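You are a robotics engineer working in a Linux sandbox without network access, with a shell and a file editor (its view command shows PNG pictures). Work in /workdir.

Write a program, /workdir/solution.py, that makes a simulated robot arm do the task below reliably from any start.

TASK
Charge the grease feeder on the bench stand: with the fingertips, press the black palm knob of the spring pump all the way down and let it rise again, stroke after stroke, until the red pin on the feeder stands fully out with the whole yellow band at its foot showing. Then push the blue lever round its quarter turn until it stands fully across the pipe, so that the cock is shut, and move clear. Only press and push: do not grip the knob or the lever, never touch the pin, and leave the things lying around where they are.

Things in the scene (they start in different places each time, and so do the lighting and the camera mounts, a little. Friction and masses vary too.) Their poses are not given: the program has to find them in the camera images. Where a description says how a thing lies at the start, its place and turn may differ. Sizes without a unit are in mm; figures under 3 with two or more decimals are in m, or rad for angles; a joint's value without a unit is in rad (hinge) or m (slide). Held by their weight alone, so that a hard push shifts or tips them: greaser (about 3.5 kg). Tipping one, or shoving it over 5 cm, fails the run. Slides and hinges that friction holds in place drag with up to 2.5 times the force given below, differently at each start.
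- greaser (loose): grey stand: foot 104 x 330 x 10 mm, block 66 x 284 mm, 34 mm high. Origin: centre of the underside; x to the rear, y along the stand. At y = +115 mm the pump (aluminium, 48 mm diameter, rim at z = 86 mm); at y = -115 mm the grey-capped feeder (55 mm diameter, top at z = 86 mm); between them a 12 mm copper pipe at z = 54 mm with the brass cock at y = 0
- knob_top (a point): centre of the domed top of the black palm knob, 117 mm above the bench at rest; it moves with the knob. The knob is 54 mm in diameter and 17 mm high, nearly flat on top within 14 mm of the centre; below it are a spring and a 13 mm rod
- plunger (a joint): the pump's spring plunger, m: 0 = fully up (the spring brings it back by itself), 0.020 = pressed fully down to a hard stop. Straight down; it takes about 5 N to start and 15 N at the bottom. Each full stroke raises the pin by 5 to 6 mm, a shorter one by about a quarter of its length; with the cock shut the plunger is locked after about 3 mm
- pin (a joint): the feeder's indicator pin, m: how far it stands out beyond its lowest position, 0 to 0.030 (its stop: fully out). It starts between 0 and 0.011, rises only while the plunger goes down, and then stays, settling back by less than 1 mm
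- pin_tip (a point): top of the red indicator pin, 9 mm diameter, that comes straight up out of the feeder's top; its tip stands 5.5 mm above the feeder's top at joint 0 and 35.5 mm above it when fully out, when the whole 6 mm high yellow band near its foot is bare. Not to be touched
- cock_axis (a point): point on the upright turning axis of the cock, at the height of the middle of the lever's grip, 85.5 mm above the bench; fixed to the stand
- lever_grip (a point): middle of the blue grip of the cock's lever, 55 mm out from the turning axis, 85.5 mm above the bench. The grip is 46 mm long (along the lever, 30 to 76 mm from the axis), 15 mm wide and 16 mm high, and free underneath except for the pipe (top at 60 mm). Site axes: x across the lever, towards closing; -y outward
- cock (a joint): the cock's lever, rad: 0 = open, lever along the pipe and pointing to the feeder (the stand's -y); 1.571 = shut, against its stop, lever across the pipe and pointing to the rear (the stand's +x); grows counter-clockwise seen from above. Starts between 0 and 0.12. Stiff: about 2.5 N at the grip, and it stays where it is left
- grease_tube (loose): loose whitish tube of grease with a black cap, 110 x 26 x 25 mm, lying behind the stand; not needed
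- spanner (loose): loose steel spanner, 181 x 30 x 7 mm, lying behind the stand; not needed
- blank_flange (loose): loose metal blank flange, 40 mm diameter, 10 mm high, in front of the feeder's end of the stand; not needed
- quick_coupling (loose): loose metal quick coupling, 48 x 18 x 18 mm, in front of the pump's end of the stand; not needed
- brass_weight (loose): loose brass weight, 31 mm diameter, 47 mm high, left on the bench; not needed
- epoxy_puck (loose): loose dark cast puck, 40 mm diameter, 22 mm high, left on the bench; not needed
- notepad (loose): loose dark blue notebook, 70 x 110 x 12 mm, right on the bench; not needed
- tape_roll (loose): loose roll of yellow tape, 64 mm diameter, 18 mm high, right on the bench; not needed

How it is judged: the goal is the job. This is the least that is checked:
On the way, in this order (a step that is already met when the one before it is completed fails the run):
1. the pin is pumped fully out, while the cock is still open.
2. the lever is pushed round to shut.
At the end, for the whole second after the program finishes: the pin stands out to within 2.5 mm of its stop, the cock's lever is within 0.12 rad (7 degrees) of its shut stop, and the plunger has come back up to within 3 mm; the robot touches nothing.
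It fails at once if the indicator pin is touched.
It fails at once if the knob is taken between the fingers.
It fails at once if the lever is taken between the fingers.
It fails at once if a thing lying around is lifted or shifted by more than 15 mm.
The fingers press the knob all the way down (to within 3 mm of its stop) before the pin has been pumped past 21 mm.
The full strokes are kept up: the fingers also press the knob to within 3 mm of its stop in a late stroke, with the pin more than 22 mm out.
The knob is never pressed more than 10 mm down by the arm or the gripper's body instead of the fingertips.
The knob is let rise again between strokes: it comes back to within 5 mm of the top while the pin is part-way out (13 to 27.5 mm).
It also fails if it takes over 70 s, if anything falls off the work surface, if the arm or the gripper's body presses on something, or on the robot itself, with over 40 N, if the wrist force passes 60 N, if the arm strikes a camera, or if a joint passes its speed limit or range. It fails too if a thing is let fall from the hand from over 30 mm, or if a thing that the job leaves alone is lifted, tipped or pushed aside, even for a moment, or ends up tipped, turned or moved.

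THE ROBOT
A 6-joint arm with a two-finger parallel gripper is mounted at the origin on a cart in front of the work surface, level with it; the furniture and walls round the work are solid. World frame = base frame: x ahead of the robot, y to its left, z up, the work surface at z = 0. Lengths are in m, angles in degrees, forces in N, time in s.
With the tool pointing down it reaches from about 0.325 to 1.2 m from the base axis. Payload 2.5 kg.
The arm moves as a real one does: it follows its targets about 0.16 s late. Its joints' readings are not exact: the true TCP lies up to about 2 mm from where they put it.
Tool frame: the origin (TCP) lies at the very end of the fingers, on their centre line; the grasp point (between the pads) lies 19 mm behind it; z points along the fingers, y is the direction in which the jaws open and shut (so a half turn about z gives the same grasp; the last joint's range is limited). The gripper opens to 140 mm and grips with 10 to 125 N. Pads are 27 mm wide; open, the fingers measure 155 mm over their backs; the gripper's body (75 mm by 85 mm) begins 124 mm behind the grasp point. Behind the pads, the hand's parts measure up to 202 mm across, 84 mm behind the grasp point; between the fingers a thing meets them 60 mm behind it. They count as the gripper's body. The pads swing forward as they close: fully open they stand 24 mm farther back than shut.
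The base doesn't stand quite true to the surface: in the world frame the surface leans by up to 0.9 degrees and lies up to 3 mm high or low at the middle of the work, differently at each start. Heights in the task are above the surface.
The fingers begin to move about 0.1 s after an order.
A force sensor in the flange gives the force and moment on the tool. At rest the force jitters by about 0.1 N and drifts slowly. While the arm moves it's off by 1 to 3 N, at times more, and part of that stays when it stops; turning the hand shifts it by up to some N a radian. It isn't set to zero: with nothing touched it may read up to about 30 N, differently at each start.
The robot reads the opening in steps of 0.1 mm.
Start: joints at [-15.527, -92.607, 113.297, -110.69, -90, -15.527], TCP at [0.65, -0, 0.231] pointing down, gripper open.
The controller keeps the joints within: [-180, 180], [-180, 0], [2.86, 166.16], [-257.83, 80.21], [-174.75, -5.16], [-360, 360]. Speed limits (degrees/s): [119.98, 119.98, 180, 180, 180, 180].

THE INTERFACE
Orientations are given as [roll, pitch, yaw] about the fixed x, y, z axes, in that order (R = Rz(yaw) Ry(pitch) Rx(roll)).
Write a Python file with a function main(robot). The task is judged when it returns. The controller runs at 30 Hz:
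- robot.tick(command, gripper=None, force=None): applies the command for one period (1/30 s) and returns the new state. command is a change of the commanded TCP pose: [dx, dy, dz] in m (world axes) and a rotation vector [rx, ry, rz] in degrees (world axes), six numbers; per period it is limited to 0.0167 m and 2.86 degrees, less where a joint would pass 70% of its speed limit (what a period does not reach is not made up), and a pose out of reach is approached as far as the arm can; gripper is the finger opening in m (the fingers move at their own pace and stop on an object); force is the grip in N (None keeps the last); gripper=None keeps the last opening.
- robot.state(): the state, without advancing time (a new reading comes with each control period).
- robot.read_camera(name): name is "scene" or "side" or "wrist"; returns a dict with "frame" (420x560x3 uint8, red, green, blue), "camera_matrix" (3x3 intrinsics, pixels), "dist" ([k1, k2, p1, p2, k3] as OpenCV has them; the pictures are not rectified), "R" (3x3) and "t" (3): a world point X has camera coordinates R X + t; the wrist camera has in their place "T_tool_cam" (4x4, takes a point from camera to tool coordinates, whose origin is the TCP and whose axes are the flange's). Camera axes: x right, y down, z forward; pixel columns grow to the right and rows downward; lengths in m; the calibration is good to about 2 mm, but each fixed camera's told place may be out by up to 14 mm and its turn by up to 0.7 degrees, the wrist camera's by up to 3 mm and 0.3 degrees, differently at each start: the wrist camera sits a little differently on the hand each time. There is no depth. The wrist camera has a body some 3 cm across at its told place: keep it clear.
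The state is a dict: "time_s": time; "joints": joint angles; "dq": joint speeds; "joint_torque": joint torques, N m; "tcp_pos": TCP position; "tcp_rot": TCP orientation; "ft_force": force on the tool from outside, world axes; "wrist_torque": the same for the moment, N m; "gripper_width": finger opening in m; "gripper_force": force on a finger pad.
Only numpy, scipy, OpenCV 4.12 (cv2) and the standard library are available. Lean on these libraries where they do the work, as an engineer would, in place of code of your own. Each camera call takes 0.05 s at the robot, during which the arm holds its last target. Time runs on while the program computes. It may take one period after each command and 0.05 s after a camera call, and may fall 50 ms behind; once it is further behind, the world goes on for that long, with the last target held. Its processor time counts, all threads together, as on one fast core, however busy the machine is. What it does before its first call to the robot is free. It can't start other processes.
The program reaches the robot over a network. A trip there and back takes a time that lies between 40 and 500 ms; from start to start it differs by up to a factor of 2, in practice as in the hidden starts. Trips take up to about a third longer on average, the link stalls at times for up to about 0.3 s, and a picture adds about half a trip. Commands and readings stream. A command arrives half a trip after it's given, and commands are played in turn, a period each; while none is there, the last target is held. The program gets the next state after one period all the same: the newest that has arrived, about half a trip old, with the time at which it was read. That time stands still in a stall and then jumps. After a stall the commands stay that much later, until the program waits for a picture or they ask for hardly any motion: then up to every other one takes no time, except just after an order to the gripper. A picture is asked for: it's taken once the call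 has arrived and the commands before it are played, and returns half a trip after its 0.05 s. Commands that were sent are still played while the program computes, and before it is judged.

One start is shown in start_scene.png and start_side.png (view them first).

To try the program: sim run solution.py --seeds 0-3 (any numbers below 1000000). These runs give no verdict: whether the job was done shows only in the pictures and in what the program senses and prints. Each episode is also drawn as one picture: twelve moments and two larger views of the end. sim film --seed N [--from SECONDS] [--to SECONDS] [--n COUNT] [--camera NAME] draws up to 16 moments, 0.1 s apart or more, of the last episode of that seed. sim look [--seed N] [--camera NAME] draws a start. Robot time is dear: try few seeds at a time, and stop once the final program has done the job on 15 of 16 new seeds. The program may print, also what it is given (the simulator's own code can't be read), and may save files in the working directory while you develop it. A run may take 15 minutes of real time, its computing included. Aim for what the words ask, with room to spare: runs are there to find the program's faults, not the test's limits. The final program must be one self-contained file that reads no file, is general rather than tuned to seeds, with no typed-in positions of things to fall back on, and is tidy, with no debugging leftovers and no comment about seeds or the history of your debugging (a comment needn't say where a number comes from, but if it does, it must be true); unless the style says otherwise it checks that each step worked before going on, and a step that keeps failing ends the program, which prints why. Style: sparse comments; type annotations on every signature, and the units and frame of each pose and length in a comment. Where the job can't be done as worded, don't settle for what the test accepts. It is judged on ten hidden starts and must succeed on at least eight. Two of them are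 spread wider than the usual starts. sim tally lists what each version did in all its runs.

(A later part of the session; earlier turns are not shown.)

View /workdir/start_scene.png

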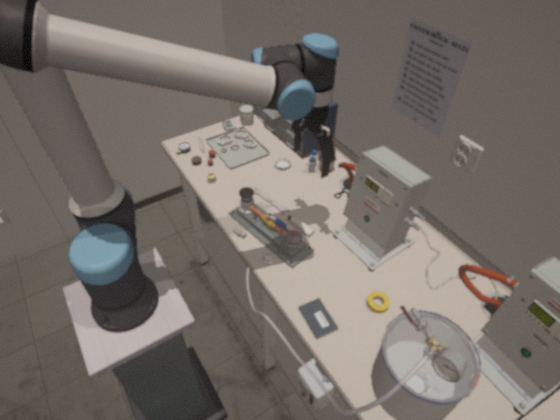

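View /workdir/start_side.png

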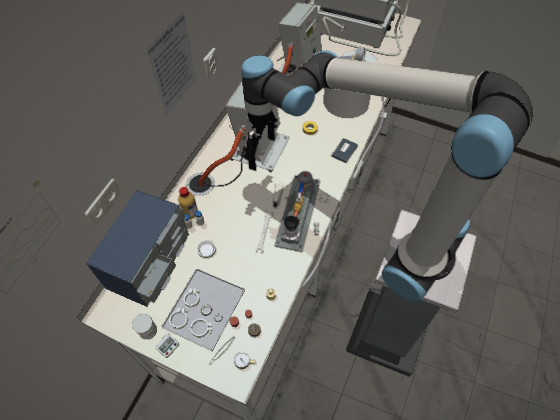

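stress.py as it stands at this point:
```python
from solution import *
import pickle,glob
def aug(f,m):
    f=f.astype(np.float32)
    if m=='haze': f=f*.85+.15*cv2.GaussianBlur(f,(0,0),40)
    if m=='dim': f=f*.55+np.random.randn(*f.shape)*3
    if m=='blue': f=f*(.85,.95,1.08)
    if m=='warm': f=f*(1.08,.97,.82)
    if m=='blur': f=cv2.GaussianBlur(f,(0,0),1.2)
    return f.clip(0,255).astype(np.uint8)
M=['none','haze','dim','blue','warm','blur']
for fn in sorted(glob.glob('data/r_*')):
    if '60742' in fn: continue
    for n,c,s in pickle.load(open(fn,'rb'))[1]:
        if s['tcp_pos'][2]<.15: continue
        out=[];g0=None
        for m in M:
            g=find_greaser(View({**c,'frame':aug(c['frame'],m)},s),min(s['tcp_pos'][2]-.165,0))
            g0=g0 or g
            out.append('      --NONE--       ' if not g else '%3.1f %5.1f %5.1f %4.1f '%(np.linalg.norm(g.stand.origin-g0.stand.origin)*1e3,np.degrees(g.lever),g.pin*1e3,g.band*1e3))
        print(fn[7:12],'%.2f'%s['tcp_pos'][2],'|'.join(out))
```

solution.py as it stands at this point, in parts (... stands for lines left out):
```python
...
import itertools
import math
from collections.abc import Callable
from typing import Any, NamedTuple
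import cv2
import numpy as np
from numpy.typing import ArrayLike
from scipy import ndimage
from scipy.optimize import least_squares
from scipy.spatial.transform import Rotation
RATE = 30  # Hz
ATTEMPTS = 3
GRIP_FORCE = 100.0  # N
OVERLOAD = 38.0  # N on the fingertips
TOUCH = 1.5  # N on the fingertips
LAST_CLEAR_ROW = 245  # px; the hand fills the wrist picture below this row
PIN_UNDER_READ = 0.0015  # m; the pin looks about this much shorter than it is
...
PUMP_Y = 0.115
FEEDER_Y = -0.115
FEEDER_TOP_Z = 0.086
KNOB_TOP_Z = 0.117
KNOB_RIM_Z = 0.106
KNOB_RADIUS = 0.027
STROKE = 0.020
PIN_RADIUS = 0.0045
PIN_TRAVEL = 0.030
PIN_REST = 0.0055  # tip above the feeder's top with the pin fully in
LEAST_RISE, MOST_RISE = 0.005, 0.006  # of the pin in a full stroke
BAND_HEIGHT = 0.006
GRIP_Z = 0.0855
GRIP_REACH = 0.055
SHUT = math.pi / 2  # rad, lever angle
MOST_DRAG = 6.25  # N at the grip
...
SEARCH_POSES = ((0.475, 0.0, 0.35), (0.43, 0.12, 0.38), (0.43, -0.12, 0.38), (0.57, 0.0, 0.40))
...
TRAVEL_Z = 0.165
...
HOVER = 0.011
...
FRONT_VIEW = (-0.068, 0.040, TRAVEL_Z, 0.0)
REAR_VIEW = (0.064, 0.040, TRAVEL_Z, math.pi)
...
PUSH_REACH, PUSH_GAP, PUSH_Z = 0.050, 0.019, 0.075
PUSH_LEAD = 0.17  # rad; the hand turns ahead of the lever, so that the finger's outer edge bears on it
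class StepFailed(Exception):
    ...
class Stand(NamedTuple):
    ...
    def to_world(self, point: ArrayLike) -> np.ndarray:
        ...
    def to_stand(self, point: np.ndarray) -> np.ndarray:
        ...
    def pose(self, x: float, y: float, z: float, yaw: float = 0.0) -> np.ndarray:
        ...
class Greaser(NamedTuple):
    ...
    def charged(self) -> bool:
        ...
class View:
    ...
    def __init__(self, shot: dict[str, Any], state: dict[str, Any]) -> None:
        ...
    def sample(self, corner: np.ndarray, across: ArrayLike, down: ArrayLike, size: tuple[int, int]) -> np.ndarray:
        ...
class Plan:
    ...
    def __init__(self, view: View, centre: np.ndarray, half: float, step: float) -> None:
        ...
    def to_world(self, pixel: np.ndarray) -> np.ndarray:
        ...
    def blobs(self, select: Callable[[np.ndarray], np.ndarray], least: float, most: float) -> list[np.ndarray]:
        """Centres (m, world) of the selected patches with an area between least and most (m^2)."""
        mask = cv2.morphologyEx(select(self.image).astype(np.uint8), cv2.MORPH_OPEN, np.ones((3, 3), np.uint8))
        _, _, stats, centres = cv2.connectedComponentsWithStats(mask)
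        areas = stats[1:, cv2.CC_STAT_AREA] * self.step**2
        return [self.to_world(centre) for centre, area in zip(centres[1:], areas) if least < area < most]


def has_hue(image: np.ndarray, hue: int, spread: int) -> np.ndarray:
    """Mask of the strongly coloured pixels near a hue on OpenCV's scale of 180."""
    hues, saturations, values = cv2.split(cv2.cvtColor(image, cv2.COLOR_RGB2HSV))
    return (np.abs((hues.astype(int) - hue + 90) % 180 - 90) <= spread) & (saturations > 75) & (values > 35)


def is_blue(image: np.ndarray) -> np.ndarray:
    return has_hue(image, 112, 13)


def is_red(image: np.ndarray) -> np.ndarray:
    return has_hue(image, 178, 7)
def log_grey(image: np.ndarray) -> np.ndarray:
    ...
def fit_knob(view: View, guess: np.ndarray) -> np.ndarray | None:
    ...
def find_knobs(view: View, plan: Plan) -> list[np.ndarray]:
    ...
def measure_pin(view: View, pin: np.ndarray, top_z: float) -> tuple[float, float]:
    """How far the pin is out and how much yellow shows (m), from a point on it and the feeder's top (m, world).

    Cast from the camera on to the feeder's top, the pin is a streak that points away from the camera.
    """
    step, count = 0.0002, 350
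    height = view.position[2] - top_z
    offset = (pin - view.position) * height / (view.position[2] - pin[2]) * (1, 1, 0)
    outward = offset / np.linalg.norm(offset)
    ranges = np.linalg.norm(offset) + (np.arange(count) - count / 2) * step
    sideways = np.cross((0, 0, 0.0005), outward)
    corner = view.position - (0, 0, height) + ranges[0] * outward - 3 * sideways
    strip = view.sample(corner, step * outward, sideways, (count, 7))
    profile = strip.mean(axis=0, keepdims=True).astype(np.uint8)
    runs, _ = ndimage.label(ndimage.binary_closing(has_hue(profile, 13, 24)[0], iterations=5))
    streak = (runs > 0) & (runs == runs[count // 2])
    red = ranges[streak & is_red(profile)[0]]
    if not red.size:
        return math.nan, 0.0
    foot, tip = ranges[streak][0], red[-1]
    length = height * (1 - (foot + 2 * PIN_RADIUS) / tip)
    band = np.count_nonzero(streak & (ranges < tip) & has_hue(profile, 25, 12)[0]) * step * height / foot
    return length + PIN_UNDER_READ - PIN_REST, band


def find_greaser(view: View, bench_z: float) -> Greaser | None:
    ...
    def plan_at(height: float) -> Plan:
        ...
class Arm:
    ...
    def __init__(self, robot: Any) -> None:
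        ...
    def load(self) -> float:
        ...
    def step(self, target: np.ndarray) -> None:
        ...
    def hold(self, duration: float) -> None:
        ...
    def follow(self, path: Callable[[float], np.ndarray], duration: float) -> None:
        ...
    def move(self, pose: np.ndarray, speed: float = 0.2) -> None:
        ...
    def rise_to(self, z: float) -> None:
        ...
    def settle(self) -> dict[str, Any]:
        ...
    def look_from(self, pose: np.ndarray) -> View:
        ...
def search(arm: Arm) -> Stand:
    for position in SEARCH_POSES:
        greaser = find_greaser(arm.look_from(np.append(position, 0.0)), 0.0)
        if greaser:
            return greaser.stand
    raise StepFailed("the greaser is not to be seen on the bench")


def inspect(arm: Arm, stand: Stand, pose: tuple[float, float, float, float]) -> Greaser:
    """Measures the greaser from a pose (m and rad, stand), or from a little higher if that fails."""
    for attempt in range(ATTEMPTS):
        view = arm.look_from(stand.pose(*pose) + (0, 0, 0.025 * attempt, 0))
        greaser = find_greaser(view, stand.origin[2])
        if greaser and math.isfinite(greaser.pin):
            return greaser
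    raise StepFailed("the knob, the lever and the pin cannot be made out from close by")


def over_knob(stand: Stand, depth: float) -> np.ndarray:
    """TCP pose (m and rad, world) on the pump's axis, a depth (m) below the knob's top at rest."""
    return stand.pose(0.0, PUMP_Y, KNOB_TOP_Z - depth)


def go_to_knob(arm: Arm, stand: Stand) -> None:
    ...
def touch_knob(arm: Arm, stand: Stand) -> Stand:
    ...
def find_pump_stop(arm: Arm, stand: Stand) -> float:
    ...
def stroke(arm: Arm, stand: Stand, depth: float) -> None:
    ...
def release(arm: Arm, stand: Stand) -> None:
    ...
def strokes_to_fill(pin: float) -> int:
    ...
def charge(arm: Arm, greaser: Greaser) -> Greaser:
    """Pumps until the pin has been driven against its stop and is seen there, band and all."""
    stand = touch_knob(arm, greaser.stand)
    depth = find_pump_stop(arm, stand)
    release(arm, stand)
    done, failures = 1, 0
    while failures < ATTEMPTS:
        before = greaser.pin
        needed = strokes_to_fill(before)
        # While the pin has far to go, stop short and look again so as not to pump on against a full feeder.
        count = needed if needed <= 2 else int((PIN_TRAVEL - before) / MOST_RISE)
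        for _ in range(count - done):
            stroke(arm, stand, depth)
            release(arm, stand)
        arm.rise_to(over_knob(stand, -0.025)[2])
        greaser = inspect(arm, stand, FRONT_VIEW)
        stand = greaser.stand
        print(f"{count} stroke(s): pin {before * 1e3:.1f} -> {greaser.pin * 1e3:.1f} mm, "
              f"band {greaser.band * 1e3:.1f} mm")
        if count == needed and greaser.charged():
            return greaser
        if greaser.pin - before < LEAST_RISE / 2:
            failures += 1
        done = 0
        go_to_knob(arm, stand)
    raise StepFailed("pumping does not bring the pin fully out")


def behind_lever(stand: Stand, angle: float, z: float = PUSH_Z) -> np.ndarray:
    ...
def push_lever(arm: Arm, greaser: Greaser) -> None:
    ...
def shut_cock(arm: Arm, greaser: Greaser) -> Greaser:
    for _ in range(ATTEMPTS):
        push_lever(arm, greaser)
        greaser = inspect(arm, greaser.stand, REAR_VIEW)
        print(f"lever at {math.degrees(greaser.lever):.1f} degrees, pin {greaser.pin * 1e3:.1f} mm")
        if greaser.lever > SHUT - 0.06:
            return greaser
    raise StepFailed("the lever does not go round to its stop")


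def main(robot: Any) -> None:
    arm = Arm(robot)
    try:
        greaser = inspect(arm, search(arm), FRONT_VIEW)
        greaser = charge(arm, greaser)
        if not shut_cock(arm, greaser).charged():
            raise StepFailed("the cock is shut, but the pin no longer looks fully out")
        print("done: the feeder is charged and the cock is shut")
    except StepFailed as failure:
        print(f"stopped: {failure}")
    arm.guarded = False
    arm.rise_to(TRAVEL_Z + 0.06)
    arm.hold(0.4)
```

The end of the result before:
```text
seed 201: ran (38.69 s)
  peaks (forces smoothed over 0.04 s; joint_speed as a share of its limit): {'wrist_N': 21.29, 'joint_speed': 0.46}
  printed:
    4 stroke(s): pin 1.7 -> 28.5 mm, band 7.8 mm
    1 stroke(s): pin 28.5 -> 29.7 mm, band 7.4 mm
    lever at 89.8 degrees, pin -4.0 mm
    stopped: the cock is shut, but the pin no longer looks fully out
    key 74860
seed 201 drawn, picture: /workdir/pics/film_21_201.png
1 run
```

```bash
cd /workdir; python3 - <<'E'
import pickle
from solution import *
np.set_printoptions(linewidth=250)
log,sh=pickle.load(open('data/r_74860.pkl','rb'))
v=View(sh[-1][1],sh[-1][2])
p=Plan(v,np.append(v.position[:2],.1),.3,.001)
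print(p.blobs(is_red,0,1))
c=v.image[105:165,30:120]
print(cv2.cvtColor(v.image[135:137,40:85],cv2.COLOR_RGB2HSV)[0].T)
cv2.imwrite('a.png',cv2.resize(np.hstack([c[...,::-1],np.repeat(is_red(c)[...,None],3,2).astype(np.uint8)*255]),None,fx=8,fy=8,interpolation=0))
E
```

View /workdir/a.png

```text
[array([ 0.55396852, -0.05246461,  0.1       ])]
[[  2   1   1   1   1   1   1   1   1   1   2   2   3   2   2   2   1   3   2   1   1   5   1   2   0   1   0   1   3   1   2   8  16  20  19  18  11 179 169 120 135 108 120 140  10]
 [106 140 136 131 132 131 130 129 130 125 116  83  50  49  66  87  82  47  53  52  55  59  52  56  51  57  53  57  57  56  61  83  91  81  71  71  69  49  16   4   3   7   7   5   8]
 [233 234 233 233 232 232 233 234 237 222 204 160 132 134 144 161 158 129 130 132 131 130 128 128 130 129 129 126 125 124 126 142 149 138 130 130 125 124 128 139 169 189 187 144 101]]
```

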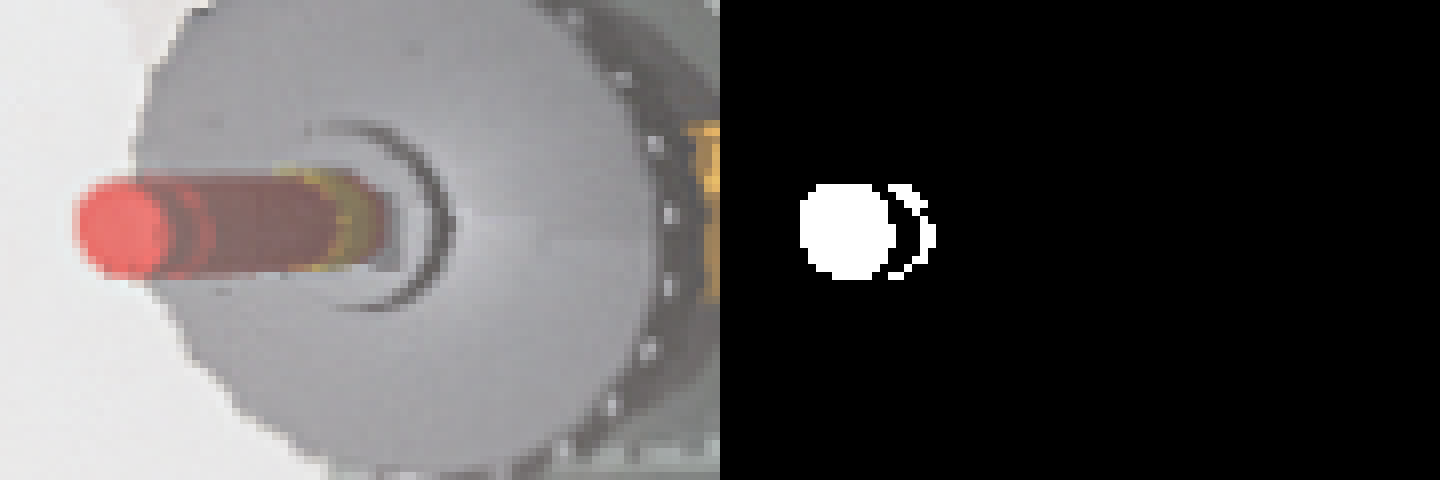

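```bash
cd /workdir; python3 - <<'E'
import pickle,cv2,numpy as np
log,sh=pickle.load(open('data/r_74860.pkl','rb'))
v=[c['frame'][...,::-1] for n,c,s in sh if .15<s['tcp_pos'][2]]
v=[v[0],v[2],v[-1]]
d=[cv2.cvtColor(cv2.convertScaleAbs(cv2.erode(f.min(2),np.ones((9,9))),alpha=2),cv2.COLOR_GRAY2BGR) for f in v]
cv2.imwrite('a.png',np.vstack([np.hstack(v),np.hstack(d)]))
E
```

View /workdir/a.png

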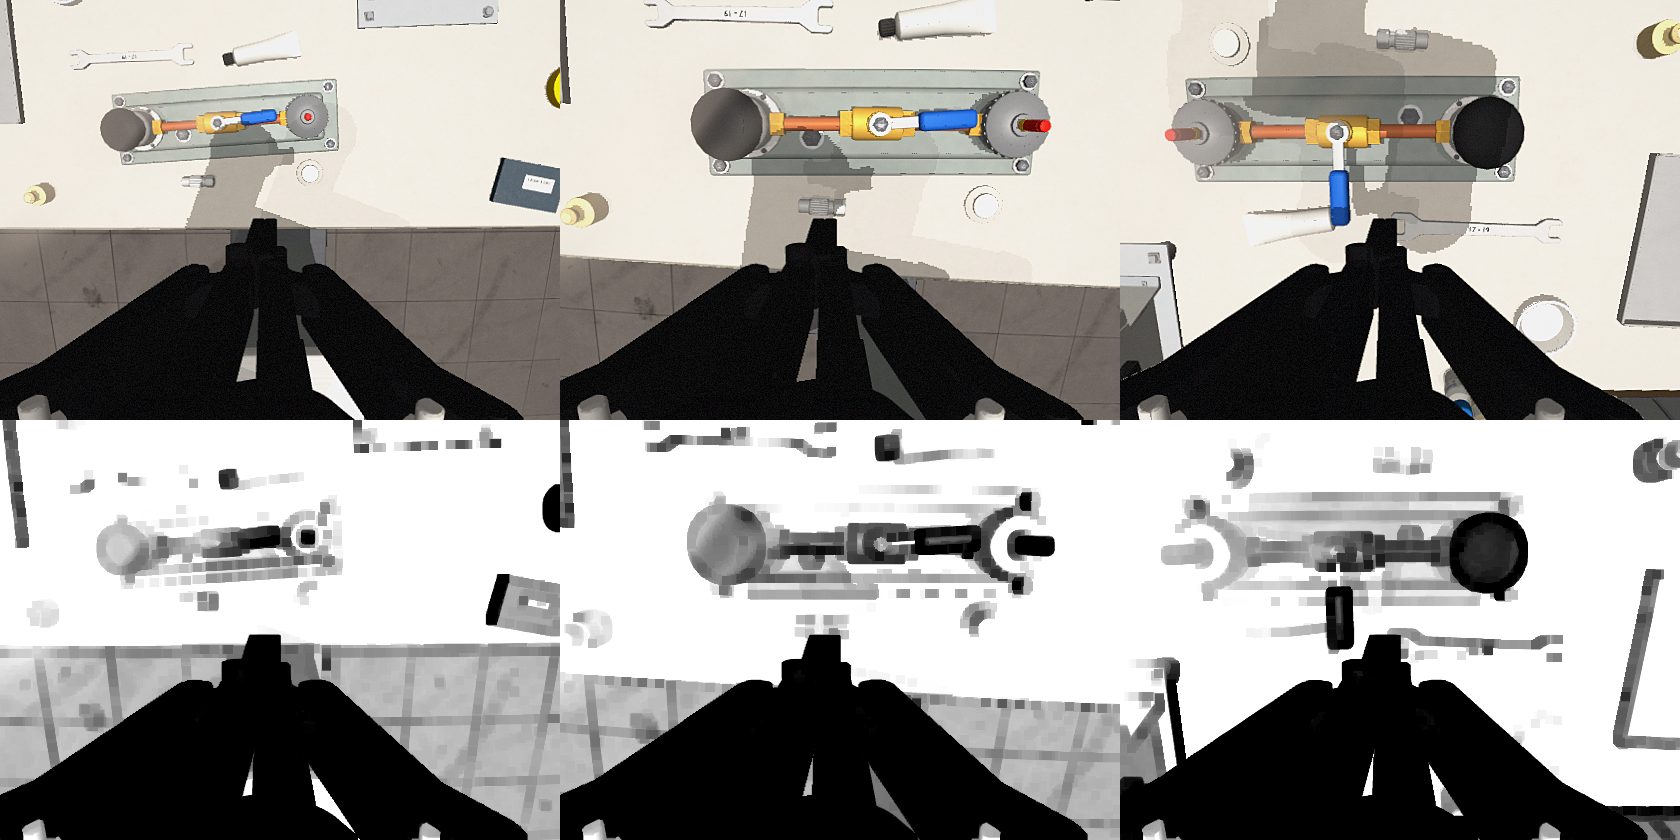

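```bash
cd /workdir; python3 - <<'E'
s=open('solution.py').read()
def rep(a,b):
    global s
    assert s.count(a)==1,a
    s=s.replace(a,b)
i=s.index('def has_hue'); j=s.index('def is_blue')
s=s[:i]+'''def has_hue(image: np.ndarray, hue: int, spread: int, least_chroma: int = 35) -> np.ndarray:
    """Mask of the coloured pixels near a hue on OpenCV's scale of 180."""
    hues, saturations, values = cv2.split(cv2.cvtColor(image, cv2.COLOR_RGB2HSV))
    near = cv2.LUT(hues, (np.abs((np.arange(256) - hue + 90) % 180 - 90) <= spread).astype(np.uint8))
    return (near > 0) & (cv2.multiply(saturations, values, scale=1 / 255) >= least_chroma)


'''+s[j:]
i=s.index('    sideways = np.cross'); j=s.index('    return length + PIN_UNDER')
s=s[:i]+'''    sideways = np.cross((0, 0, 0.001), outward)
    corner = view.position - (0, 0, height) + ranges[0] * outward - 9 * sideways
    strip = view.sample(corner, step * outward, sideways, (count, 19))
    profile = strip[8:11].mean(axis=0)
    beside = strip[[0, 1, -2, -1]].mean(axis=0)
    # Red less blue, against what lies beside the pin: a smudge on the lens only scales this down.
    contrast = (profile - beside) @ (1, 0, -1)

    def streak_above(level: float) -> np.ndarray:
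        runs, _ = ndimage.label(ndimage.binary_closing(contrast > level, iterations=5))
        return (runs > 0) & (runs == runs[count // 2])

    streak = streak_above(12)
    if not streak.any():
        return math.nan, 0.0
    streak = streak_above(min(np.percentile(contrast[streak], 30), contrast[count // 2]) / 2)
    foot, tip = ranges[streak][[0, -1]]
    length = height * (1 - (foot + 2 * PIN_RADIUS) / tip)
    yellow = has_hue(profile[None].astype(np.uint8), 24, 12, 12)[0]
    band = np.count_nonzero(streak & yellow) * step * height / foot
'''+s[j:]
open('solution.py','w').write(s)
s=open('stress.py').read()
s=s.replace("    if m=='dim'","    if m=='smudge': f=f*.45+.55*cv2.GaussianBlur(f,(0,0),30)\n    if m=='dim'").replace("'haze','dim'","'smudge','dim'")
open('stress.py','w').write(s)
E
python3 stress.py > o.txt; grep -v ' 0.35 ' o.txt; grep NONE o.txt
```

```text
30953 0.17 0.0   5.3   9.7  0.0 |0.1   4.9   9.6  0.0 |0.1   5.0   9.3  0.0 |0.0   5.2   9.7  0.0 |0.0   5.2   9.7  0.0 |0.1   5.3  10.0  0.0 
30953 0.16 0.0   5.4  29.5  7.7 |0.2   4.9  29.5  7.7 |0.1   5.1  29.5  8.1 |0.0   5.4  29.9  7.7 |0.0   5.4  29.9  8.1 |0.0   5.5  30.2  9.4 
30953 0.16 0.0   5.3  29.9  8.0 |0.1   5.2  29.9  7.6 |0.0   5.2  30.3  8.9 |0.0   5.3  29.9  8.0 |0.0   5.3  29.9  8.0 |0.1   5.4  30.6  9.7 
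30953 0.16 0.0  88.2  30.0  7.7 |0.2  88.1  30.3  7.4 |0.1  88.0  30.0  7.7 |0.0  88.3  30.0  7.7 |0.0  88.3  30.3  7.4 |0.0  88.0  30.6  8.8 
47416 0.17 0.0   3.0   5.7  0.0 |0.1   3.1   5.7  0.0 |0.0   2.9   5.7  0.0 |0.0   3.0   5.7  0.0 |0.0   2.9   5.7  0.0 |0.0   3.2   6.5  0.0 
47416 0.16 0.0   3.0  30.3  6.9 |0.2   2.9  30.0  6.0 |0.2   2.8  30.0  7.3 |0.0   3.0  30.3  6.9 |0.0   2.9  30.0  6.9 |0.1   3.0  31.0  8.1 
47416 0.16 0.0   3.0  30.6  6.8 |0.2   2.7  30.6  6.0 |0.1   2.7  30.2  7.3 |0.0   2.9  30.6  6.8 |0.0   2.9  30.6  6.4 |0.1   3.2  31.2  7.7 
47416 0.16 0.0  88.8  30.2  7.2 |0.0  88.6  30.5  6.8 |0.0  88.5  30.2  7.5 |0.0  88.7  30.5  7.2 |0.0  88.8  30.2  7.2 |0.1  88.6  30.7  8.6 
47718 0.17 0.0   6.0   5.9  0.0 |0.1   5.7   5.9  0.0 |0.0   5.9   5.9  0.0 |0.0   5.9   5.9  0.0 |0.0   5.9   5.9  0.0 |0.1   6.2   6.3  0.0 
47718 0.16 0.0   6.1  29.8  7.8 |0.3   5.6  29.5  7.8 |0.1   5.8  29.5  8.2 |0.0   6.1  29.8  7.8 |0.0   6.0  29.8  7.8 |0.0   6.3  29.8  9.9 
47718 0.16 0.0   6.1  29.8  7.7 |0.4   5.4  29.5  7.3 |0.1   5.9  29.8  7.7 |0.0   6.1  29.8  7.7 |0.0   6.1  29.5  7.3 |0.0   6.4  30.1  9.9 
47718 0.16 0.0  89.7  29.7  7.9 |0.0  89.8  29.9  7.9 |0.0  89.8  30.0  7.9 |0.0  89.7  29.7  7.9 |0.0  89.8  29.9  7.9 |0.0  89.6  30.2  9.4 
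48398 0.17 0.0   5.2   8.2  0.0 |0.0   5.2   7.8  0.0 |0.0   5.1   7.8  0.0 |0.0   5.2   8.2  0.0 |0.0   5.2   8.2  0.0 |0.1   5.4   8.2  0.0 
48398 0.16 0.0   5.3  30.4  7.7 |0.1   5.4  30.4  6.9 |0.0   5.2  30.1  7.7 |0.0   5.3  30.4  7.7 |0.0   5.3  30.4  7.7 |0.1   5.6  30.7  9.0 
48398 0.16 0.0   5.3  29.8  7.7 |0.0   5.3  30.2  7.3 |0.0   5.3  29.9  8.1 |0.0   5.3  30.2  7.7 |0.0   5.3  30.2  7.7 |0.1   5.5  30.5  9.0 
48398 0.16 0.0  88.5  30.0  7.3 |0.0  88.5  30.2  7.0 |0.0  88.5  29.9  7.7 |0.0  88.5  30.0  7.3 |0.0  88.6  30.0  7.3 |0.1  88.4  30.5  8.4 
60231 0.17 0.0   1.8   7.4  0.0 |0.0   1.9   7.4  0.0 |0.1   2.0   7.8  0.0 |0.0   1.8   7.4  0.0 |0.0   1.8   7.4  0.0 |0.0   1.8   7.8  0.0 
60231 0.16 0.0   2.0  30.3  8.6 |0.1   2.1  29.9  7.7 |0.0   2.1  29.9  7.7 |0.0   2.0  30.3  8.1 |0.0   2.1  29.9  8.1 |0.0   2.1  30.9  9.4 
60231 0.16 0.0   2.0  30.5  7.8 |0.1   2.1  30.2  7.3 |0.0   2.1  29.5  7.8 |0.0   2.0  30.5  7.8 |0.0   2.0  30.5  7.8 |0.0   2.0  30.8  8.6 
60231 0.16 0.0   2.0  30.0  8.1 |0.1   2.2  30.0  7.3 |0.1   2.1  29.6  9.0 |0.0   2.0  29.6  8.6 |0.0   2.0  30.3  8.1 |0.0   2.1  30.6  9.0 
60231 0.16 0.0  88.9  30.2  7.9 |0.2  88.1  29.9  7.9 |0.2  88.1  29.9  8.3 |0.0  88.8  30.2  8.3 |0.0  88.8  29.9  8.3 |0.0  88.8  30.8  9.4 
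64179 0.17 0.0   0.9   1.7  0.0 |0.1   0.9   1.3  0.0 |0.0   0.9   1.3  0.0 |0.0   0.9   1.7  0.0 |0.1   1.0   1.7  0.0 |0.1   1.0   2.1  0.0 
64179 0.16 0.0   1.1  28.7  8.3 |0.0   1.0  29.0  7.9 |0.0   1.1  29.0  8.3 |0.0   1.1  28.7  8.3 |0.0   1.0  28.7  8.3 |0.1   1.1  29.4 10.1 
64179 0.16 0.0   0.9  28.9  7.8 |0.0   1.0  29.2  7.9 |0.0   0.9  28.9  8.3 |0.0   1.0  28.8  7.8 |0.0   0.9  28.9  7.8 |0.1   1.1  29.5 10.0 
64179 0.16 0.0  90.6  29.1  8.3 |0.1  90.6  29.1  8.3 |0.0  90.7  29.1  8.3 |0.0  90.6  29.1  8.3 |0.0  90.7  29.4  8.3 |0.1  90.6  29.7  9.8 
72303 0.17 0.0   1.4   7.1  0.0 |0.1   1.3   7.1  0.0 |0.1   1.3   7.1  0.0 |0.0   1.4   7.1  0.0 |0.0   1.5   7.1  0.0 |0.1   1.4   7.4  0.0 
72303 0.17 0.0   1.2  27.5  6.4 |0.0   1.3  27.2  5.9 |0.0   1.4  27.5  6.4 |0.0   1.2  27.2  6.4 |0.0   1.2  27.2  6.4 |0.1   1.4  27.5  6.8 
72303 0.17 0.0   1.2  29.8  8.1 |0.1   1.4  30.1  8.1 |0.1   1.4  30.1  8.1 |0.0   1.2  29.8  8.1 |0.0   1.2  29.8  8.1 |0.1   1.5  30.4  9.4 
72303 0.17 0.0  88.1  30.1  8.3 |0.1  87.7  30.4  8.0 |0.0  87.8  29.8  8.7 |0.0  88.0  30.1  8.3 |0.0  88.1  30.1  8.3 |0.0  87.8  30.4  9.5 
74860 0.17 0.0   3.9   1.3  0.0 |0.0   3.8   1.3  0.0 |0.0   3.8   1.3  0.0 |0.0   3.9   1.3  0.0 |0.0   3.9   1.3  0.0 |0.1   4.1   2.5  0.0 
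74860 0.16 0.0   4.1  28.5  7.8 |0.1   3.9  28.5  7.8 |0.1   3.9  28.8  7.8 |0.0   4.1  28.5  7.8 |0.0   4.1  28.5  7.8 |0.1   4.2  29.1  8.3 
74860 0.16 0.0   4.0  30.0  7.8 |0.1   3.9  30.0  7.4 |0.0   3.9  30.0  6.9 |0.0   4.0  30.0  7.8 |0.0   4.0  30.0  7.8 |0.1   4.1  30.3  9.1 
74860 0.16 0.0  89.8  30.4  6.8 |0.3  89.6  30.4  6.8 |0.2  89.5  30.7  6.4 |0.2  89.7  30.4  7.1 |0.0  89.8  30.4  6.4 |0.1  89.6  31.6  7.9 
91912 0.17 0.0   3.6   5.5  0.0 |0.1   3.6   5.1  0.0 |0.1   3.5   5.5  0.0 |0.0   3.7   5.5  0.0 |0.0   3.6   5.5  0.0 |0.1   3.9   5.5  0.0 
91912 0.16 0.0   3.6  29.8  8.1 |0.1   3.4  29.5  7.7 |0.2   3.4  29.5  7.7 |0.0   3.6  29.8  8.1 |0.0   3.6  29.8  8.1 |0.1   3.7  30.5  9.8 
91912 0.16 0.0   3.6  29.8  8.1 |0.1   3.7  30.1  7.7 |0.2   3.4  29.8  7.7 |0.0   3.7  30.1  8.1 |0.0   3.6  30.1  8.1 |0.1   3.8  30.8  8.9 
91912 0.16 0.0  88.8  30.1  7.4 |0.3  88.3  30.1  7.0 |0.3  88.4  30.1  7.0 |0.0  88.7  30.4  7.0 |0.0  88.6  30.1  7.4 |0.0  88.6  31.0  8.5 
91912 0.19 0.0  89.7  30.2  7.6 |0.3  88.9  30.2  7.2 |0.5  88.9  29.6  7.6 |0.0  89.6  29.9  7.6 |0.0  89.5  30.2  7.6 |0.1  89.4  30.8  9.2 
91912 0.21 0.0  89.6  29.8  8.2 |0.4  89.0  29.8  8.2 |0.4  89.1  29.5  8.6 |0.0  89.6  30.2  8.6 |0.0  89.6  30.2  8.2 |0.1  89.5  30.5  9.9 
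92966 0.17 0.0   0.7   9.6  0.0 |0.1   0.5   9.6  0.0 |0.0   0.6  10.0  0.0 |0.0   0.7  10.0  0.0 |0.0   0.7   9.6  0.0 |0.0   0.7  10.0  0.0 
92966 0.16 0.0   0.7  29.3  8.1 |0.1   0.5  29.3  7.7 |0.2   0.4  29.0  8.6 |0.0   0.7  29.3  8.1 |0.0   0.7  29.7  7.7 |0.1   0.7  30.0  9.0 
92966 0.16 0.0   0.7  30.6  7.7 |0.1   0.5  30.6  7.3 |0.1   0.5  30.3  7.7 |0.0   0.7  30.6  7.7 |0.0   0.7  30.6  7.3 |0.1   0.7  30.9  9.0 
92966 0.16 0.0  89.1  30.4  7.7 |0.0  88.9  30.4  7.7 |0.0  88.8  30.4  7.7 |0.0  89.1  30.1  7.7 |0.0  89.1  30.4  7.7 |0.0  88.8  30.6  9.2
```

```bash
cd /workdir; python3 - <<'E'
s=open('solution.py').read()
def rep(a,b):
    global s
    assert s.count(a)==1,a
    s=s.replace(a,b)
rep('''    if not streak.any():
        return math.nan, 0.0
    streak = streak_above(min(np.percentile(contrast[streak], 30), contrast[count // 2]) / 2)
''','''    if streak.any():
        streak = streak_above(np.percentile(contrast[streak], 30) / 2)
    if not streak.any():
        return math.nan, 0.0
''')
i=s.index('def inspect'); j=s.index('def over_knob')
s=s[:i]+'''def inspect(arm: Arm, stand: Stand, pose: tuple[float, float, float, float], last_pin: float) -> Greaser:
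    """Measures the greaser from a pose (m and rad, stand), and again from higher up if in doubt.

    The pin never sinks, so a reading well below the last one (m) is not believed.
    """
    for attempt in range(ATTEMPTS):
        view = arm.look_from(stand.pose(*pose) + (0, 0, 0.04 * attempt, 0))
        greaser = find_greaser(view, stand.origin[2])
        if greaser and last_pin - 0.004 < greaser.pin < PIN_TRAVEL + 0.004:
            return greaser
    raise StepFailed("the knob, the lever and the pin cannot be made out from close by")


'''+s[j:]
rep("inspect(arm, stand, FRONT_VIEW)","inspect(arm, stand, FRONT_VIEW, before)")
rep("greaser.stand, REAR_VIEW)","greaser.stand, REAR_VIEW, greaser.pin)")
rep("search(arm), FRONT_VIEW)","search(arm), FRONT_VIEW, 0.0)")
rep("    step, count = 0.0002, 350\n","    step, count = 0.0002, 350  # m per sample, samples\n")
open('solution.py','w').write(s)
E
python3 stress.py > o2.txt; grep -c NONE o2.txt; grep 74860 o2.txt; awk 'length>120' solution.py; sim run solution.py --seeds 300-307 | grep -v drawn
```

```text
0
74860 0.35 0.0   4.0  -9.4  0.0 |0.2   4.2 -12.1  0.0 |0.1   4.0 -12.1  0.0 |0.0   4.1  -9.4  0.0 |0.0   4.1  -9.4  0.0 |0.2   4.6  16.9  0.0 
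74860 0.17 0.0   3.9   1.3  0.0 |0.0   3.8   1.3  0.0 |0.0   3.8   1.3  0.0 |0.0   3.9   1.3  0.0 |0.0   3.9   1.3  0.0 |0.1   4.1   2.5  0.0 
74860 0.16 0.0   4.1  28.5  7.8 |0.1   3.9  28.5  7.8 |0.0   4.0  28.8  7.4 |0.0   4.1  28.5  7.8 |0.0   4.1  28.5  7.8 |0.1   4.2  29.1  8.3 
74860 0.16 0.0   4.0  30.0  7.8 |0.1   3.9  30.0  7.4 |0.0   3.9  29.6  7.8 |0.0   4.0  30.0  7.8 |0.0   4.0  30.0  7.8 |0.1   4.1  30.3  9.1 
74860 0.16 0.0  89.8  30.4  6.8 |0.3  89.6  30.4  6.8 |0.2  89.5  30.1  7.1 |0.2  89.7  30.4  7.1 |0.0  89.8  30.4  6.4 |0.1  89.6  31.6  7.9 
seed 300: ran (39.03 s)
  peaks (forces smoothed over 0.04 s; joint_speed as a share of its limit): {'wrist_N': 23.52, 'joint_speed': 0.47}
  printed:
    4 stroke(s): pin 1.2 -> 27.7 mm, band 6.4 mm
    1 stroke(s): pin 27.7 -> 30.2 mm, band 6.8 mm
    lever at 88.7 degrees, pin 30.5 mm
    done: the feeder is charged and the cock is shut
seed 301: ran (37.14 s)
  peaks (forces smoothed over 0.04 s; joint_speed as a share of its limit): {'wrist_N': 19.89, 'joint_speed': 0.45}
  printed:
    4 stroke(s): pin 1.6 -> 28.5 mm, band 7.8 mm
    1 stroke(s): pin 28.5 -> 30.2 mm, band 6.9 mm
    lever at 89.5 degrees, pin 30.2 mm
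    done: the feeder is charged and the cock is shut
seed 302: ran (39.64 s)
  peaks (forces smoothed over 0.04 s; joint_speed as a share of its limit): {'wrist_N': 21.75, 'joint_speed': 0.46}
  printed:
    4 stroke(s): pin 1.2 -> 27.9 mm, band 6.9 mm
    1 stroke(s): pin 27.9 -> 30.0 mm, band 7.7 mm
    lever at 88.8 degrees, pin 29.9 mm
    done: the feeder is charged and the cock is shut
seed 303: ran (37.97 s)
  peaks (forces smoothed over 0.04 s; joint_speed as a share of its limit): {'wrist_N': 16.55, 'joint_speed': 0.46}
  printed:
    4 stroke(s): pin 5.8 -> 29.6 mm, band 7.3 mm
    1 stroke(s): pin 29.6 -> 29.5 mm, band 8.5 mm
    lever at 88.8 degrees, pin 29.9 mm
    done: the feeder is charged and the cock is shut
seed 304: ran (35.58 s)
  peaks (forces smoothed over 0.04 s; joint_speed as a share of its limit): {'wrist_N': 25.02, 'joint_speed': 0.45}
  printed:
    3 stroke(s): pin 7.8 -> 28.1 mm, band 6.9 mm
    1 stroke(s): pin 28.1 -> 30.4 mm, band 6.9 mm
    lever at 90.0 degrees, pin 30.3 mm
    done: the feeder is charged and the cock is shut
seed 305: ran (36.91 s)
  peaks (forces smoothed over 0.04 s; joint_speed as a share of its limit): {'wrist_N': 23.51, 'joint_speed': 0.46}
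  printed:
    3 stroke(s): pin 9.3 -> 30.2 mm, band 7.4 mm
    1 stroke(s): pin 30.2 -> 29.9 mm, band 7.4 mm
    lever at 90.2 degrees, pin 30.3 mm
    done: the feeder is charged and the cock is shut
seed 306: ran (38.33 s)
  peaks (forces smoothed over 0.04 s; joint_speed as a share of its limit): {'wrist_N': 20.58, 'joint_speed': 0.45}
  printed:
    3 stroke(s): pin 6.4 -> 27.0 mm, band 6.5 mm
    2 stroke(s): pin 27.0 -> 29.8 mm, band 7.4 mm
    lever at 90.1 degrees, pin 30.3 mm
    done: the feeder is charged and the cock is shut
seed 307: ran (39.98 s)
  peaks (forces smoothed over 0.04 s; joint_speed as a share of its limit): {'wrist_N': 25.32, 'joint_speed': 0.45}
  printed:
    4 stroke(s): pin 2.3 -> 29.9 mm, band 8.2 mm
    1 stroke(s): pin 29.9 -> 30.0 mm, band 7.8 mm
    lever at 90.0 degrees, pin 30.4 mm
    done: the feeder is charged and the cock is shut
8 run
```

```bash
cd /workdir; sim run solution.py --seeds 308-315 | grep -v drawn; sim film --seed 307 --from 25 --to 38 --n 12 --camera wrist; python3 - <<'E'
import glob,cv2,numpy as np
ims=[]
for s in range(300,316):
    f=sorted(glob.glob(f'pics/film_*_{s}.png'),key=lambda n:int(n.split('_')[1]))[0]
    ims.append(cv2.imread(f)[675:955,20:470])
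cv2.imwrite('b.png',np.vstack([np.hstack(ims[i:i+4]) for i in range(0,16,4)]))
E
sim tally
```

View /workdir/b.png

```text
seed 308: ran (35.43 s, 0.06 s of it while the program computed)
  peaks (forces smoothed over 0.04 s; joint_speed as a share of its limit): {'wrist_N': 19.22, 'joint_speed': 0.46}
  printed:
    3 stroke(s): pin 7.7 -> 28.1 mm, band 7.3 mm
    1 stroke(s): pin 28.1 -> 30.2 mm, band 7.7 mm
    lever at 88.7 degrees, pin 29.9 mm
    done: the feeder is charged and the cock is shut
seed 309: ran (35.48 s)
  peaks (forces smoothed over 0.04 s; joint_speed as a share of its limit): {'wrist_N': 24.27, 'joint_speed': 0.46}
  printed:
    3 stroke(s): pin 9.3 -> 29.8 mm, band 7.4 mm
    1 stroke(s): pin 29.8 -> 30.7 mm, band 7.4 mm
    lever at 89.4 degrees, pin 30.7 mm
    done: the feeder is charged and the cock is shut
seed 310: ran (37.86 s)
  peaks (forces smoothed over 0.04 s; joint_speed as a share of its limit): {'wrist_N': 18.8, 'joint_speed': 0.47}
  printed:
    4 stroke(s): pin 0.9 -> 27.7 mm, band 6.9 mm
    1 stroke(s): pin 27.7 -> 29.3 mm, band 8.0 mm
    lever at 88.6 degrees, pin 30.2 mm
    done: the feeder is charged and the cock is shut
seed 311: ran (36.16 s, 0.23 s of it while the program computed)
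  peaks (forces smoothed over 0.04 s; joint_speed as a share of its limit): {'wrist_N': 23.38, 'joint_speed': 0.46}
  printed:
    3 stroke(s): pin 9.6 -> 28.5 mm, band 7.7 mm
    1 stroke(s): pin 28.5 -> 29.4 mm, band 7.3 mm
    lever at 89.5 degrees, pin 29.9 mm
    done: the feeder is charged and the cock is shut
seed 312: ran (37.04 s)
  peaks (forces smoothed over 0.04 s; joint_speed as a share of its limit): {'wrist_N': 23.78, 'joint_speed': 0.47}
  printed:
    3 stroke(s): pin 8.4 -> 28.1 mm, band 7.2 mm
    1 stroke(s): pin 28.1 -> 29.8 mm, band 6.7 mm
    lever at 88.3 degrees, pin 30.1 mm
    done: the feeder is charged and the cock is shut
seed 313: ran (36.58 s)
  peaks (forces smoothed over 0.04 s; joint_speed as a share of its limit): {'wrist_N': 16.7, 'joint_speed': 0.46}
  printed:
    3 stroke(s): pin 7.3 -> 27.6 mm, band 7.3 mm
    1 stroke(s): pin 27.6 -> 29.9 mm, band 8.0 mm
    lever at 88.3 degrees, pin 30.0 mm
    done: the feeder is charged and the cock is shut
seed 314: ran (35.71 s)
  peaks (forces smoothed over 0.04 s; joint_speed as a share of its limit): {'wrist_N': 20.69, 'joint_speed': 0.46}
  printed:
    3 stroke(s): pin 6.9 -> 27.6 mm, band 6.4 mm
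    1 stroke(s): pin 27.6 -> 30.0 mm, band 7.2 mm
    lever at 88.5 degrees, pin 30.3 mm
    done: the feeder is charged and the cock is shut
seed 315: ran (35.98 s)
  peaks (forces smoothed over 0.04 s; joint_speed as a share of its limit): {'wrist_N': 25.04, 'joint_speed': 0.46}
  printed:
    3 stroke(s): pin 11.2 -> 30.4 mm, band 7.7 mm
    1 stroke(s): pin 30.4 -> 30.2 mm, band 7.3 mm
    lever at 89.3 degrees, pin 30.4 mm
    done: the feeder is charged and the cock is shut
8 run
picture: /workdir/pics/part_0_307.png
version 1, explore.py: 2 runs, on seeds 0-1; peak wrist force 1 N, highest fall 0 mm, largest shift of a thing to be left alone 0 mm
version 2, run.py: 1 runs, on seeds 0; peak wrist force 39 N, highest fall 0 mm, largest shift of a thing to be left alone 0 mm
version 3, run.py: 3 runs, on seeds 1-3; peak wrist force 25 N, highest fall 0 mm, largest shift of a thing to be left alone 0 mm
version 4, run.py: 6 runs, on seeds 100-105; peak wrist force 25 N, highest fall 0 mm, largest shift of a thing to be left alone 0 mm
version 5, solution.py: 8 runs, on seeds 200-207; peak wrist force 25 N, highest fall 0 mm, largest shift of a thing to be left alone 0 mm
version 6, run.py: 1 runs, on seeds 201; peak wrist force 21 N, highest fall 0 mm, largest shift of a thing to be left alone 0 mm
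version 7, solution.py as it stands: 16 runs, on seeds 300-315; peak wrist force 25 N, highest fall 0 mm, largest shift of a thing to be left alone 0 mm
```

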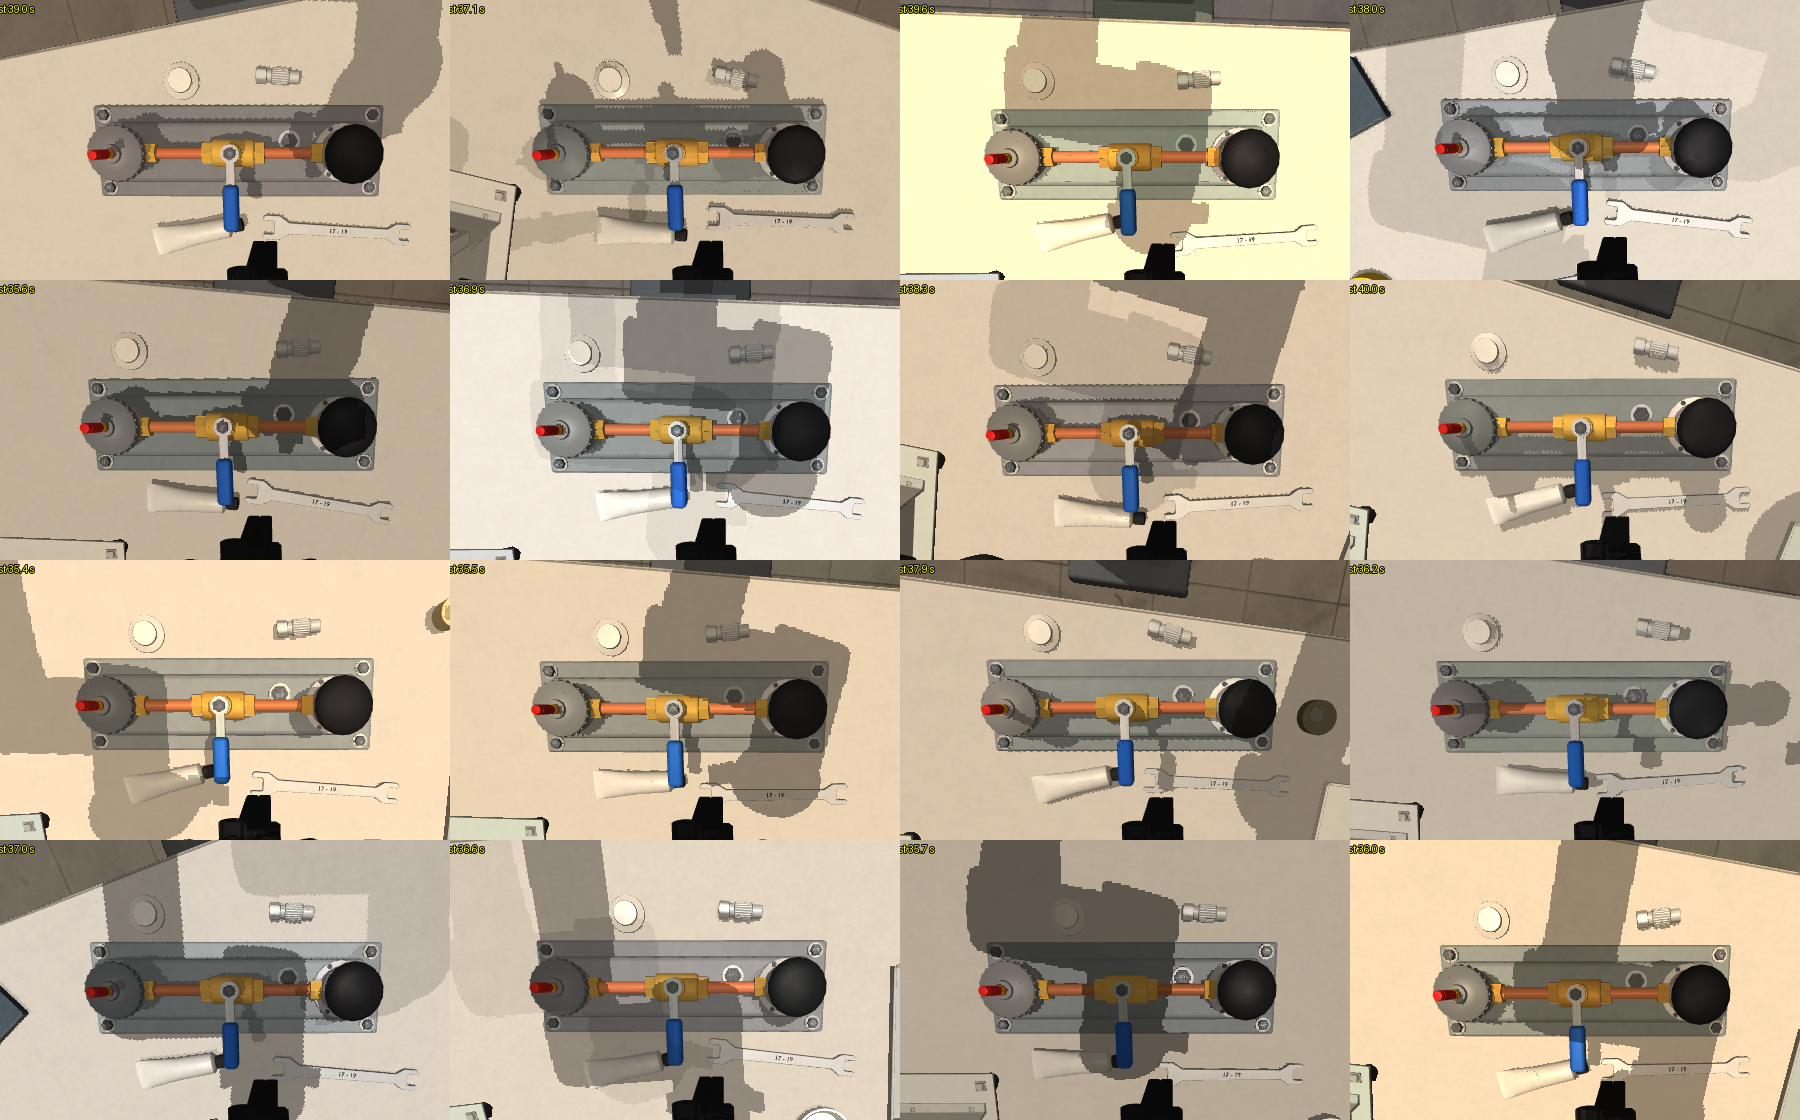

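View /workdir/pics/part_0_307.png

```bash
cd /workdir; mkdir -p dev && mv an.py core.py explore.py plot.py rec.py run.py sheet.py stress.py t.py x1.py a.png b.png o.txt o2.txt out.txt data dev/; rm -rf __pycache__; ls; sed -n 1,60p solution.py; tail -18 solution.py
```

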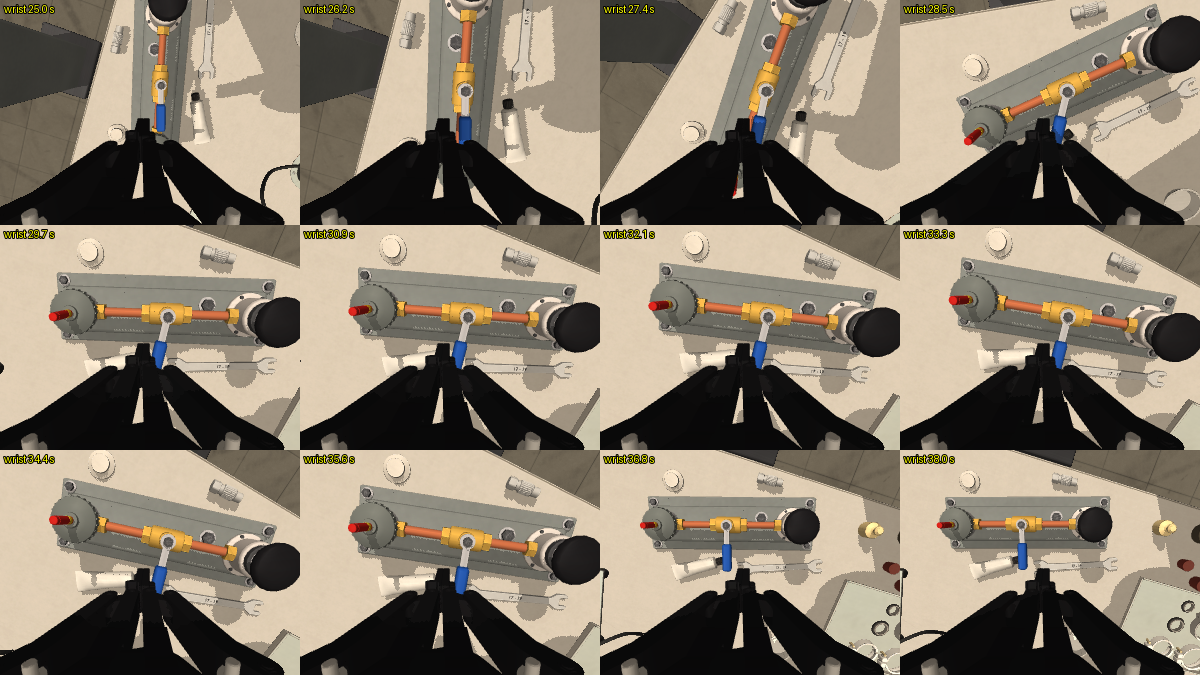

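```text
dev
pics
solution.py
start_scene.png
start_side.png
"""Charge the grease feeder with the palm pump, then shut the cock.

Lengths are in m, angles in rad, forces in N and times in s. Poses are in the world
frame unless marked "stand": origin under the cock, x to the rear, y towards the pump.
All pressing and pushing is done with the fingers shut and pointing down.
"""
import itertools
import math
from collections.abc import Callable
from typing import Any, NamedTuple

import cv2
import numpy as np
from numpy.typing import ArrayLike
from scipy import ndimage
from scipy.optimize import least_squares
from scipy.spatial.transform import Rotation

RATE = 30  # Hz
ATTEMPTS = 3
GRIP_FORCE = 100.0  # N
OVERLOAD = 38.0  # N on the fingertips
TOUCH = 1.5  # N on the fingertips
LAST_CLEAR_ROW = 245  # px; the hand fills the wrist picture below this row
PIN_UNDER_READ = 0.0015  # m; the pin looks about this much shorter than it is

# The greaser (m, stand).
PUMP_Y = 0.115
FEEDER_Y = -0.115
FEEDER_TOP_Z = 0.086
KNOB_TOP_Z = 0.117
KNOB_RIM_Z = 0.106
KNOB_RADIUS = 0.027
STROKE = 0.020
PIN_RADIUS = 0.0045
PIN_TRAVEL = 0.030
PIN_REST = 0.0055  # tip above the feeder's top with the pin fully in
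LEAST_RISE, MOST_RISE = 0.005, 0.006  # of the pin in a full stroke
BAND_HEIGHT = 0.006
GRIP_Z = 0.0855
GRIP_REACH = 0.055
SHUT = math.pi / 2  # rad, lever angle
MOST_DRAG = 6.25  # N at the grip

# TCP positions from which the bench is searched (m, world).
SEARCH_POSES = ((0.475, 0.0, 0.35), (0.43, 0.12, 0.38), (0.43, -0.12, 0.38), (0.57, 0.0, 0.40))
# TCP height that clears the whole greaser (m, stand).
TRAVEL_Z = 0.165
# TCP height over the knob's top between strokes (m).
HOVER = 0.011
# TCP poses that show knob, lever and the side of the pin together: x, y, z (m), yaw (rad), stand.
FRONT_VIEW = (-0.068, 0.040, TRAVEL_Z, 0.0)
REAR_VIEW = (0.064, 0.040, TRAVEL_Z, math.pi)

# The TCP while pushing the lever (m): out from the axis, behind the lever's centre line, above the bench.
PUSH_REACH, PUSH_GAP, PUSH_Z = 0.050, 0.019, 0.075
PUSH_LEAD = 0.17  # rad; the hand turns ahead of the lever, so that the finger's outer edge bears on it


class StepFailed(Exception):
        if greaser.lever > SHUT - 0.06:
            return greaser
    raise StepFailed("the lever does not go round to its stop")


def main(robot: Any) -> None:
    arm = Arm(robot)
    try:
        greaser = inspect(arm, search(arm), FRONT_VIEW, 0.0)
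        greaser = charge(arm, greaser)
        if not shut_cock(arm, greaser).charged():
            raise StepFailed("the cock is shut, but the pin no longer looks fully out")
        print("done: the feeder is charged and the cock is shut")
    except StepFailed as failure:
        print(f"stopped: {failure}")
    arm.guarded = False
    arm.rise_to(TRAVEL_Z + 0.06)
    arm.hold(0.4)
```

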